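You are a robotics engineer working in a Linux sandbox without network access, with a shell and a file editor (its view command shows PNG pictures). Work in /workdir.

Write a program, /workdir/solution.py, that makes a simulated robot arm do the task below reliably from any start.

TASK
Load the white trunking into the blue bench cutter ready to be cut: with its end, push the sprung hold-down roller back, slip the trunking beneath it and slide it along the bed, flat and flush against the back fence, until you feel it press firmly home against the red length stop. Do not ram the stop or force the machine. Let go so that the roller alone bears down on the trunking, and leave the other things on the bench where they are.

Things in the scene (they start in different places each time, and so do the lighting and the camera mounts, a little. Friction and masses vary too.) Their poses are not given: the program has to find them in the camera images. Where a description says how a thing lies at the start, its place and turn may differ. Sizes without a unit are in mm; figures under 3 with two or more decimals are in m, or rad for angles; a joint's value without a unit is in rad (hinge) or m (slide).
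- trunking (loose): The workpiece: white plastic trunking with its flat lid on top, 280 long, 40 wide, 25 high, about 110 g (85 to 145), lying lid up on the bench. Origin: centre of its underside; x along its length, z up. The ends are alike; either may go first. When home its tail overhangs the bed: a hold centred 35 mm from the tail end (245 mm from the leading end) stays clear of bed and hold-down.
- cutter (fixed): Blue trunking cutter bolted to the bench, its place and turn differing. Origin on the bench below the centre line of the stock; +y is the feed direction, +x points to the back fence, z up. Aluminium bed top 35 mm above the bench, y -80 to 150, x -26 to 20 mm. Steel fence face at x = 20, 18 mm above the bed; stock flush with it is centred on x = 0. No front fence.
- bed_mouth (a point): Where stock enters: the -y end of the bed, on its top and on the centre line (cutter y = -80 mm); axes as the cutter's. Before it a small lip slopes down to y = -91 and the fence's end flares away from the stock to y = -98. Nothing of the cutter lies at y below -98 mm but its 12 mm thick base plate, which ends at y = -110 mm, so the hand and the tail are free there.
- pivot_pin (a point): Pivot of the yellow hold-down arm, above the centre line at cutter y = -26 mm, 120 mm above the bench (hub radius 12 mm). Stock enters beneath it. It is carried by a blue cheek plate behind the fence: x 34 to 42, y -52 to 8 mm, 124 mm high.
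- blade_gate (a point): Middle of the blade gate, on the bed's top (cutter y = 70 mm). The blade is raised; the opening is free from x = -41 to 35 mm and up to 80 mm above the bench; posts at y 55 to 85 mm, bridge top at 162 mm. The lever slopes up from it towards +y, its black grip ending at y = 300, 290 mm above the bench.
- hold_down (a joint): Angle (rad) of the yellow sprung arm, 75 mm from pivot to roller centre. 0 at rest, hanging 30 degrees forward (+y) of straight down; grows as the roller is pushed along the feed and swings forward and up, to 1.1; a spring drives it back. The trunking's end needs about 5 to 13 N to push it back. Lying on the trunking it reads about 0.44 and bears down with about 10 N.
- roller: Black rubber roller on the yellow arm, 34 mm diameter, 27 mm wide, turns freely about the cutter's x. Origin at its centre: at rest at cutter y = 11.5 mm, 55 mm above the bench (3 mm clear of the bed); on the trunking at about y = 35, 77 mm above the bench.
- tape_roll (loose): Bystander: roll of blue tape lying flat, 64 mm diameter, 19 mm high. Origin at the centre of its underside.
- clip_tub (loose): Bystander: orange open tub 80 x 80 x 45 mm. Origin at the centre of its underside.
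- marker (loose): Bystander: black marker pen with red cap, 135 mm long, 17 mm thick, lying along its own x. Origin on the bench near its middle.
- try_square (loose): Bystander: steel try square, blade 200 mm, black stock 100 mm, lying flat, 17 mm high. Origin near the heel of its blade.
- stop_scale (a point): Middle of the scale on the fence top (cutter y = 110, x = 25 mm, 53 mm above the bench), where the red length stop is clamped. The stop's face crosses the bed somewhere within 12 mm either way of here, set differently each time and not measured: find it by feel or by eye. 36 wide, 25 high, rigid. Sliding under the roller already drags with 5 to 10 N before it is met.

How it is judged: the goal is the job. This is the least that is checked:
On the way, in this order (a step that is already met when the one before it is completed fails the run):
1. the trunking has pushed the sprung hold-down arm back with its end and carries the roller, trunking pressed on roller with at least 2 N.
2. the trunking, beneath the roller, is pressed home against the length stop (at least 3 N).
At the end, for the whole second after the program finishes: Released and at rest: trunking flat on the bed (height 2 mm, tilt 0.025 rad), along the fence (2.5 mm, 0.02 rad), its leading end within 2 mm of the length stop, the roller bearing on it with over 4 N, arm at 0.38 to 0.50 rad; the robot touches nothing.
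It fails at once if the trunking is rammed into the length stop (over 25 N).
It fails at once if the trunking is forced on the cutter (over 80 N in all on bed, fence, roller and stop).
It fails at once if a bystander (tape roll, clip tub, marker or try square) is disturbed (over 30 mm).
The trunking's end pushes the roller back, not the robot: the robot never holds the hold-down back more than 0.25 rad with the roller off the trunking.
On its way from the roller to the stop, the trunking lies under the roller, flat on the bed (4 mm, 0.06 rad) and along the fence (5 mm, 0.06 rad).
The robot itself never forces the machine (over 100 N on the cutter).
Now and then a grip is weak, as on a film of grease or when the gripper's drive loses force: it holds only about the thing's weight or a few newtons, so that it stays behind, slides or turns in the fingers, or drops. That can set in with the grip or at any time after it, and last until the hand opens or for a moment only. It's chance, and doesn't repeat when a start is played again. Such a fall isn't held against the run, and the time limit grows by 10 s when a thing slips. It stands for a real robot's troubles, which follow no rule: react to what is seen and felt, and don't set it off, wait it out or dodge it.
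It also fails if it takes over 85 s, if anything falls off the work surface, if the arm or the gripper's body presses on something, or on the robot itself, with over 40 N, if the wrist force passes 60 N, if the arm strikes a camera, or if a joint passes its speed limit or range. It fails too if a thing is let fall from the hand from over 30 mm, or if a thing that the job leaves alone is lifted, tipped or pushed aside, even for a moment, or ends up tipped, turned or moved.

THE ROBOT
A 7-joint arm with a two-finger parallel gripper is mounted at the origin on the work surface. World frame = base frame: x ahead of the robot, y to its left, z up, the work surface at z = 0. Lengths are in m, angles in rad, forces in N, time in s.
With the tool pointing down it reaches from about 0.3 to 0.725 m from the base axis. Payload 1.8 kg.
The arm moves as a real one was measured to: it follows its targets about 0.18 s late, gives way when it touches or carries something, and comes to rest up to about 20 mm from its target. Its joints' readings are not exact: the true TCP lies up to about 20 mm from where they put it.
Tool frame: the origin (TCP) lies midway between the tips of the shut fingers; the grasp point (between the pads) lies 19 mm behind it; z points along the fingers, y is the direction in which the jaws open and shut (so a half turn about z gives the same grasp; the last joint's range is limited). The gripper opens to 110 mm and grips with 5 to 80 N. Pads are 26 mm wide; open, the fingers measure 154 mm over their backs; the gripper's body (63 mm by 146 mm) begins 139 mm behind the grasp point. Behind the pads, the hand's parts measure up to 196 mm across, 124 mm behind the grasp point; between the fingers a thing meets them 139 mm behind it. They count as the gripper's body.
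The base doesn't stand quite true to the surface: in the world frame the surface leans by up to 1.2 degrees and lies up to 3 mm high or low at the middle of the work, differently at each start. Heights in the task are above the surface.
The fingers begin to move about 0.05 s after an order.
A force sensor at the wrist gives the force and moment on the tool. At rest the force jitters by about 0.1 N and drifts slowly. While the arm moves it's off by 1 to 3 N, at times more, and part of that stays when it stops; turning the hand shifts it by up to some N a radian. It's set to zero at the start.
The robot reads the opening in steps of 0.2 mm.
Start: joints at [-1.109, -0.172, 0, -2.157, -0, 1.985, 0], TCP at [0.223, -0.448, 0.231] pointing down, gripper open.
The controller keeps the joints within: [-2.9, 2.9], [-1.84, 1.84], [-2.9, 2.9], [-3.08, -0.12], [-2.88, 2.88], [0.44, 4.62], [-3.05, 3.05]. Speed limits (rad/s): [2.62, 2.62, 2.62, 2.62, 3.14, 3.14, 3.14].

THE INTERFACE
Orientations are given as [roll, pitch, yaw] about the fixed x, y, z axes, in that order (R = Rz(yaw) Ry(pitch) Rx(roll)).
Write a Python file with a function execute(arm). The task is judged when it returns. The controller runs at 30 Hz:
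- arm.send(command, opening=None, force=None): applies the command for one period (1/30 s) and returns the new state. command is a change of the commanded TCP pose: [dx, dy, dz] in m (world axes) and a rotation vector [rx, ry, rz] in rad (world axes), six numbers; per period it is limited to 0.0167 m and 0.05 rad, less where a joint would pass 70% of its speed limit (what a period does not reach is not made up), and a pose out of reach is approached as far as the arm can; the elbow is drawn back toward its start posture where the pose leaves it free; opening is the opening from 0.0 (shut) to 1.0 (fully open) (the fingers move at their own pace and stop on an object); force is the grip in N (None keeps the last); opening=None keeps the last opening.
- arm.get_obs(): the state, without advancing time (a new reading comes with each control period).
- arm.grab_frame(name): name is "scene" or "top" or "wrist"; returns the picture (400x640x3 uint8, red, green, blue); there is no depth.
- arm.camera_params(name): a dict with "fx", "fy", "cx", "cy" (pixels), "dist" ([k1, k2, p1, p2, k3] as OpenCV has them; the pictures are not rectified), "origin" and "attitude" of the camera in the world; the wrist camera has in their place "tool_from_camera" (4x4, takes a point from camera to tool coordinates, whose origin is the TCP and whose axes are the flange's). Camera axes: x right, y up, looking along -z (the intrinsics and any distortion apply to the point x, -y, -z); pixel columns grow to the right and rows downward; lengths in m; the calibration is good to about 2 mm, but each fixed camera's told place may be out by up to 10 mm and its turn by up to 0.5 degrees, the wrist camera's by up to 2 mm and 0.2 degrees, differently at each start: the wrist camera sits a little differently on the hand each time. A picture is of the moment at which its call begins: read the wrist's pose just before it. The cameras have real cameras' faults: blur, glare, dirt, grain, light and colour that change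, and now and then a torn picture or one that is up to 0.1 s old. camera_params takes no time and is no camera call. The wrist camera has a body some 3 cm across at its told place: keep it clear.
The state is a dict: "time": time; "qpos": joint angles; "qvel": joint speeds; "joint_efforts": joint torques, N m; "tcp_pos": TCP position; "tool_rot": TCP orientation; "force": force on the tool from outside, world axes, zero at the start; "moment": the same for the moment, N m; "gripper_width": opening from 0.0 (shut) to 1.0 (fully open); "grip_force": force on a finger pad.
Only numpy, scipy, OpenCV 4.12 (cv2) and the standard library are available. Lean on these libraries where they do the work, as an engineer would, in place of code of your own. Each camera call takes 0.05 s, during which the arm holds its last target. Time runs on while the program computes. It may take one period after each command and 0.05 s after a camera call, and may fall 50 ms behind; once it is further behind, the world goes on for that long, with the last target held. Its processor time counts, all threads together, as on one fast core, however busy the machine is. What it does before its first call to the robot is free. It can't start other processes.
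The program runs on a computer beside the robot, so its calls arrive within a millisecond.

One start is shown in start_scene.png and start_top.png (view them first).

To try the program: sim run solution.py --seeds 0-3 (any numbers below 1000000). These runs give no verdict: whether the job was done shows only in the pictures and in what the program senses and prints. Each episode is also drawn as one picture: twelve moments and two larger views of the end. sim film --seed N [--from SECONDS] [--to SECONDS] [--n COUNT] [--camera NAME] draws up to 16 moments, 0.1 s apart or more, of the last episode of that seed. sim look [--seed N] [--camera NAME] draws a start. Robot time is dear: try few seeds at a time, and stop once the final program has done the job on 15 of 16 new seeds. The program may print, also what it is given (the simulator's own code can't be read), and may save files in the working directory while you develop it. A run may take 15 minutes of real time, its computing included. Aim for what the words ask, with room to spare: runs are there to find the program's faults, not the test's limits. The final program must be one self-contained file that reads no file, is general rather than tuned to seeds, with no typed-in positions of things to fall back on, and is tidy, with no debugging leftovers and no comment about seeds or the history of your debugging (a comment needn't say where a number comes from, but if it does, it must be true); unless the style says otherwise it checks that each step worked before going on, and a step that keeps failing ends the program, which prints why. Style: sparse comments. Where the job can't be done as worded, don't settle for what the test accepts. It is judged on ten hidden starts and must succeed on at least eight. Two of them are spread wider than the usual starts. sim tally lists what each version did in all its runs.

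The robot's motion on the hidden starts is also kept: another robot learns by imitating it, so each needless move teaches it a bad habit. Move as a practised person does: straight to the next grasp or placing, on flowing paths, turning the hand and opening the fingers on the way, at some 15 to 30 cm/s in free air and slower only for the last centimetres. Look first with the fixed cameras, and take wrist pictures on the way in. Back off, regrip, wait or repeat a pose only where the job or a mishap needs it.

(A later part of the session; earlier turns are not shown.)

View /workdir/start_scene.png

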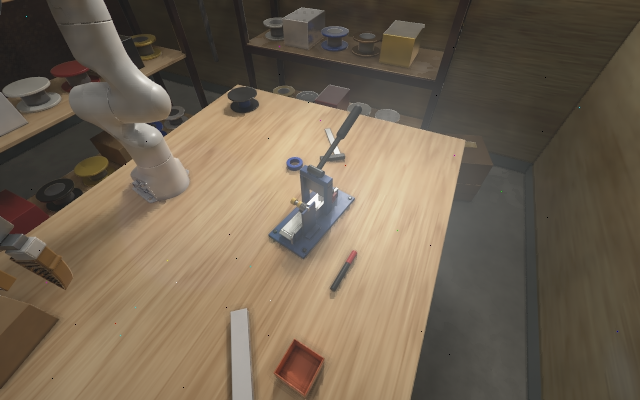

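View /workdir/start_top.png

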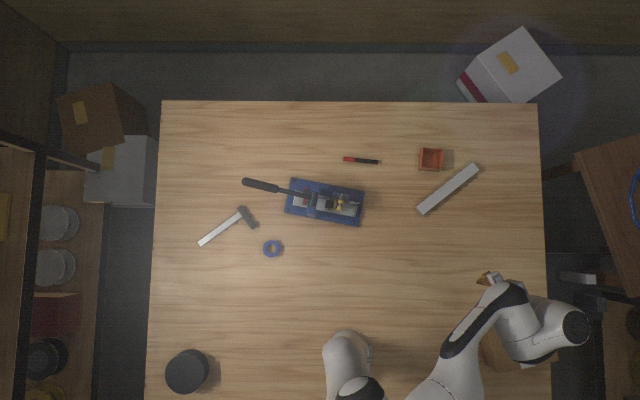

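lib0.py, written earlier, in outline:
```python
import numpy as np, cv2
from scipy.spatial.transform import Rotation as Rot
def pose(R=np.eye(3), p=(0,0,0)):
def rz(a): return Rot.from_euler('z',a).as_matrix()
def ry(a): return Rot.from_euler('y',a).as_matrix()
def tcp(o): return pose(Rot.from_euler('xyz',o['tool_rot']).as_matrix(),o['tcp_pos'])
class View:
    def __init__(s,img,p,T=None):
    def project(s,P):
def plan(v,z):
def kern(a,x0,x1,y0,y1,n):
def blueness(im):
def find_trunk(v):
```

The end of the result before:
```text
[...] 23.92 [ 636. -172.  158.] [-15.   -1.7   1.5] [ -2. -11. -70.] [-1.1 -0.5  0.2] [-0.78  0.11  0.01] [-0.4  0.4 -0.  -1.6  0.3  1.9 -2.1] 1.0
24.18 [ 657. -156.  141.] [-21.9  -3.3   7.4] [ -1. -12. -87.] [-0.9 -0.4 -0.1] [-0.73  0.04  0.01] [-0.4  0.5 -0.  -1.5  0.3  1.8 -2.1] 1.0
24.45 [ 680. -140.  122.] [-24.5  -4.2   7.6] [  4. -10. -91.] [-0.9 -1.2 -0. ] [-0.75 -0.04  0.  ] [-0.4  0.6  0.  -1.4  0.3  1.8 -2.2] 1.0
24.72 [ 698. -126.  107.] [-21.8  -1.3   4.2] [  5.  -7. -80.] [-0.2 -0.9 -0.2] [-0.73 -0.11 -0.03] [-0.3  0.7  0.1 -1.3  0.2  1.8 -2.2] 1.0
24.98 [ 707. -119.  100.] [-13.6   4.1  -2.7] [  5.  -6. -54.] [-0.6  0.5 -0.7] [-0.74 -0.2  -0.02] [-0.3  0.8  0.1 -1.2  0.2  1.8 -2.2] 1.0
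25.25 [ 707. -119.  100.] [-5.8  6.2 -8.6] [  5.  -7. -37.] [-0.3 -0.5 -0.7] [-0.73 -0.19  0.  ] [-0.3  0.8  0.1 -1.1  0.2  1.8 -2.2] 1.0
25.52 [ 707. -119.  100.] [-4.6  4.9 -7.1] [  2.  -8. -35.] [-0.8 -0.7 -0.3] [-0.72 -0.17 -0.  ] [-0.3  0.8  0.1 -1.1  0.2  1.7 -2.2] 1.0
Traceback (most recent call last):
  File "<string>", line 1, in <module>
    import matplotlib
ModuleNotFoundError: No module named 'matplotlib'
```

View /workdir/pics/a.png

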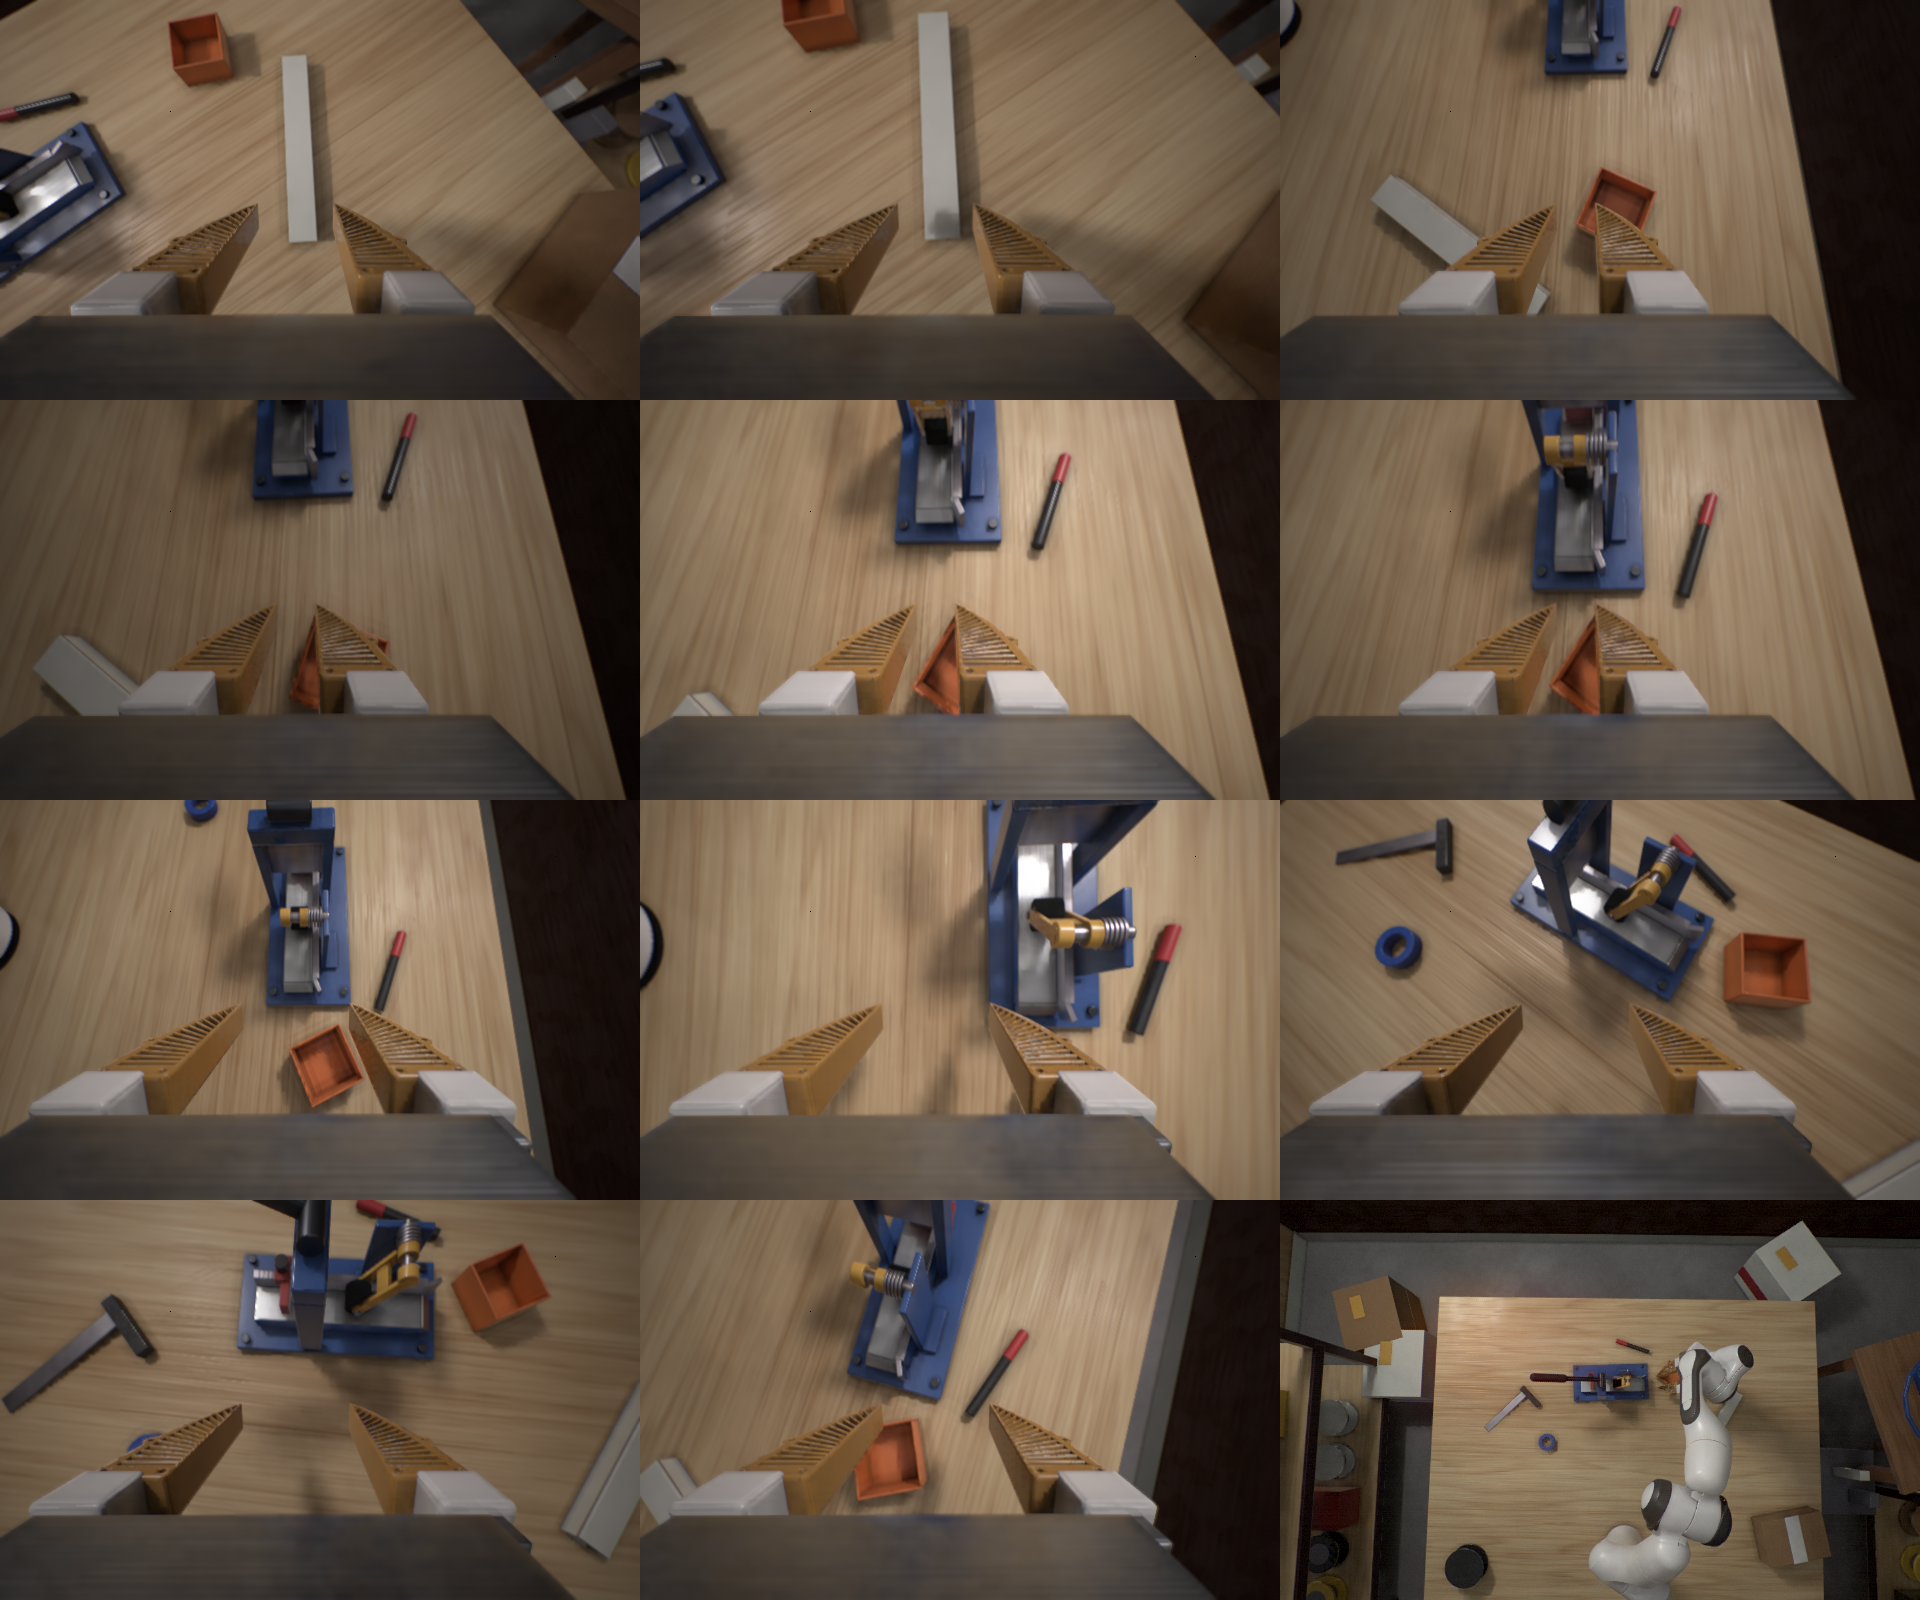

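```bash
cd /workdir; time sim look --seed 10 --camera top; cat > t1.py <<'E'
from lib0 import *; import pickle
L,F,C=pickle.load(open('d/survey.pkl','rb'))
W=[f for f in F if f[1]=='wrist']
def crop(i,x,y,w,h,s): return cv2.resize(W[i][2][y:y+h,x:x+w,::-1],None,fx=s,fy=s,interpolation=cv2.INTER_CUBIC)
cv2.imwrite('pics/a.png',np.vstack([np.hstack([crop(4,230,0,200,200,4),crop(5,220,0,200,200,4)]),np.hstack([crop(7,320,35,200,200,4),crop(9,235,0,200,200,4)])]))
E
python3 t1.py
```

View /workdir/pics/a.png

```text
picture: /workdir/pics/look_1.png

real	0m12.859s
user	0m0.142s
sys	0m0.058s
```

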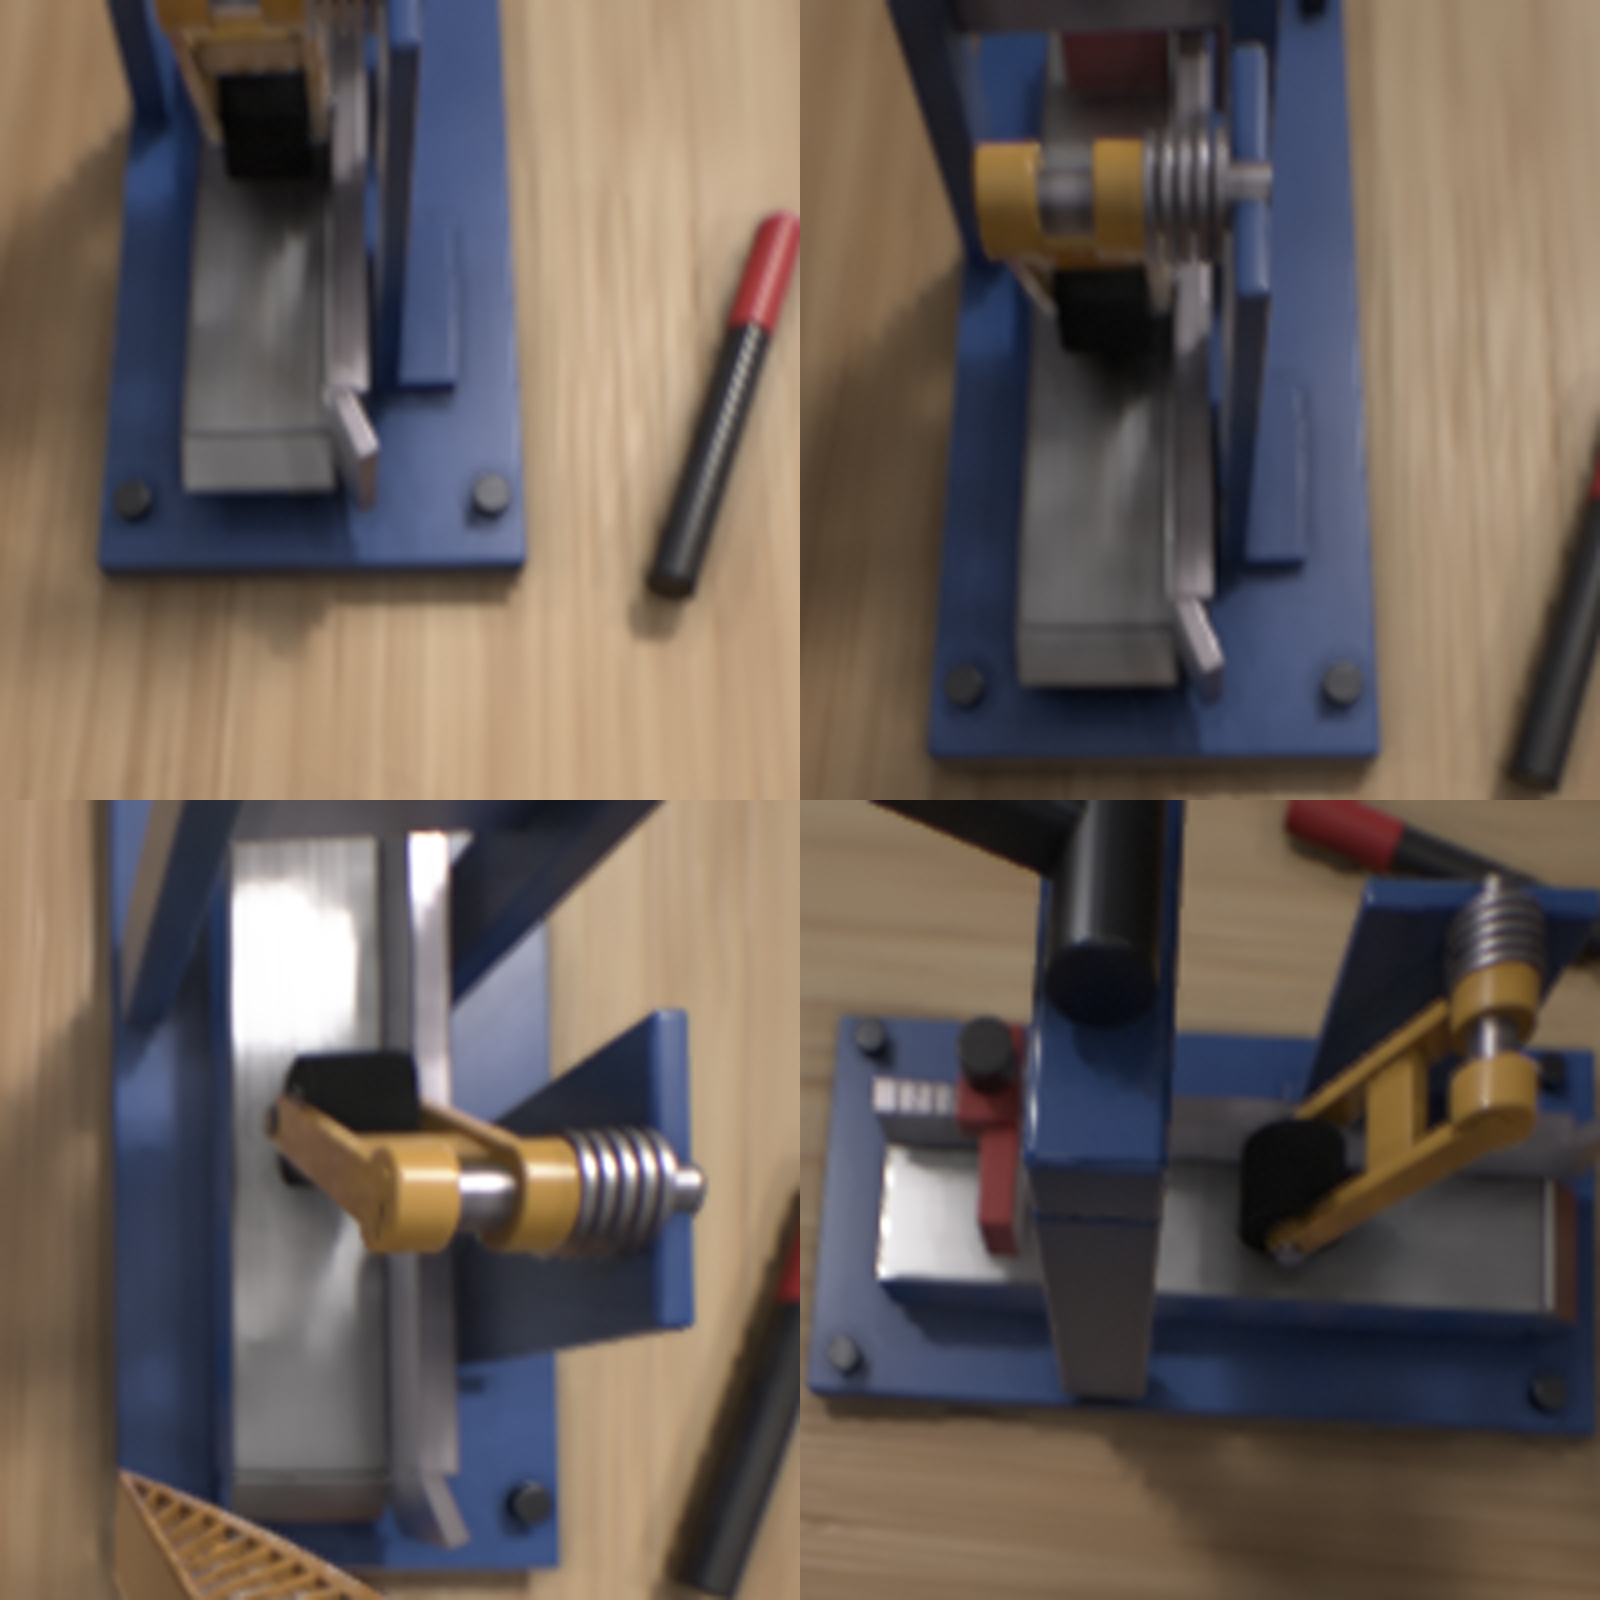

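```bash
cd /workdir; (for s in $(seq 11 34); do echo $s; done | xargs -P1 -I{} sh -c 'p=$(sim look --seed {} --camera top | sed "s/picture: //"); mv $p d/look{}.png') ; mv pics/look_1.png d/look10.png
cat > ba.py <<'E'
from lib0 import *; import pickle
from scipy.optimize import least_squares
L,F,C=pickle.load(open('d/survey.pkl','rb'))
W=[f for f in F if f[1]=='wrist']
O={4:((230,0),(0,0),dict(NL=(100,567),NR=(526,563),ML=(184,432),MR=(332,430),LL=(184,491),LR=(335,490),BL=(132,497),BR=(490,493),C1=(392,43),C2=(417,43))),
5:((220,0),(800,0),dict(NL=(928,752),NR=(1380,750),ML=(1018,626),MR=(1172,625),LL=(1019,686),LR=(1176,685),BL=(963,685),BR=(1343,682),C1=(1238,292),C2=(1270,292),C3=(1236,44),C4=(1265,44))),
7:((320,35),(0,800),dict(C1=(660,1328),C2=(692,1326),C3=(655,1012),C4=(687,1012),ML=(232,1478),MR=(385,1476),NR=(559,1565),BR=(528,1502))),
9:((235,0),(800,800),dict(FL=(812,1391),FR=(840,1015),EL=(878,1276),ER=(886,1147),ML=(1550,1310),MR=(1550,1182),B3=(843,1352),B4=(869,1035),BL=(1548,1392),C3=(1367,882)))}
def model(q):
    xl,xr,yf,bl,br,bn,bf,bz,lz=q
    return dict(NL=(xl,-110,12),NR=(xr,-110,12),FL=(xl,yf,12),FR=(xr,yf,12),ML=(-26,-80,35),MR=(20,-80,35),EL=(-26,150,35),ER=(20,150,35),LL=(-26,-91,lz),LR=(20,-91,lz),BL=(bl,bn,bz),BR=(br,bn,bz),B3=(bl,bf,bz),B4=(br,bf,bz),C1=(34,-52,124),C2=(42,-52,124),C3=(34,8,124),C4=(42,8,124))
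def D(x): return pose(Rot.from_rotvec(x[3:]).as_matrix(),x[:3])
def res(x):
    M=model(x[:9]); r=[]
    for i,(k,(o,c,pts)) in enumerate(O.items()):
        v=View(None,W[k][3],W[k][4]); T=C@D(x[9+6*i:15+6*i])
        for n,p in pts.items(): r+=list(v.project((T@np.r_[np.array(M[n])/1e3,1])[:3])-(np.array(o)+(np.array(p)-c+.5)/4-.5))
    return np.array(r)
s=least_squares(res,np.r_[-55,80,175,-45,70,-95,160,18,28,np.zeros(24)],x_scale='jac'); print(s.x[:9].round(1)); print((s.x[9:].reshape(4,6)*1e3).round(1)); print(s.fun.round(1))
E
python3 ba.py; cat > t2.py <<'E'
from lib0 import *; import pickle
P=pickle.load(open('d/seed0.pkl','rb'))['top_p']; ims=[]
for s in range(11,35):
    im=cv2.imread(f'd/look{s}.png'); ims.append(im[90:300,170:560])
print(im.shape)
cv2.imwrite('pics/a.png',np.vstack([np.hstack(ims[i:i+4]) for i in range(0,24,4)]))
E
python3 t2.py
```

View /workdir/pics/a.png

```text
[-56.   83.1 176.5 -45.3  72.2 -89.2 164.4  15.9  20.9]
[[ -7.9  -7.6 -16.6 -95.  -22.    9.1]
 [ -6.2  -7.4  -6.  -38.3 -28.    6.9]
 [ -2.9  -4.7  -0.3 -33.  -14.3  12.3]
 [  1.5   8.2  15.    2.5  -0.6  23.2]]
[-0.4 -0.6  0.2 -0.6 -0.3 -0.  -0.4  0.   1.1  0.4 -1.   0.3  0.3  0.2
  0.3  0.3 -1.2  0.1  1.4 -0.1 -0.3  0.9  0.7  1.1 -0.9 -0.   0.2 -0.1
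  0.6 -1.  -0.6 -0.9 -0.1 -0.6  0.5 -0.4 -0.7  0.2  1.3 -0.  -1.3  0.4
  0.6  0.2 -0.5  0.3  1.7  0.7 -1.8 -0.   0.3 -0.3  0.3 -0.9  0.8 -0.8
 -0.7  1.1 -0.2 -0.3 -1.  -0.8  1.1  0.4 -1.3 -0.  -0.3 -1.   0.3 -0.1
 -0.7 -1.6 -0.4  0.6  0.4  0.7  1.  -0.5  0.8  1.8]
(400, 640, 3)
```

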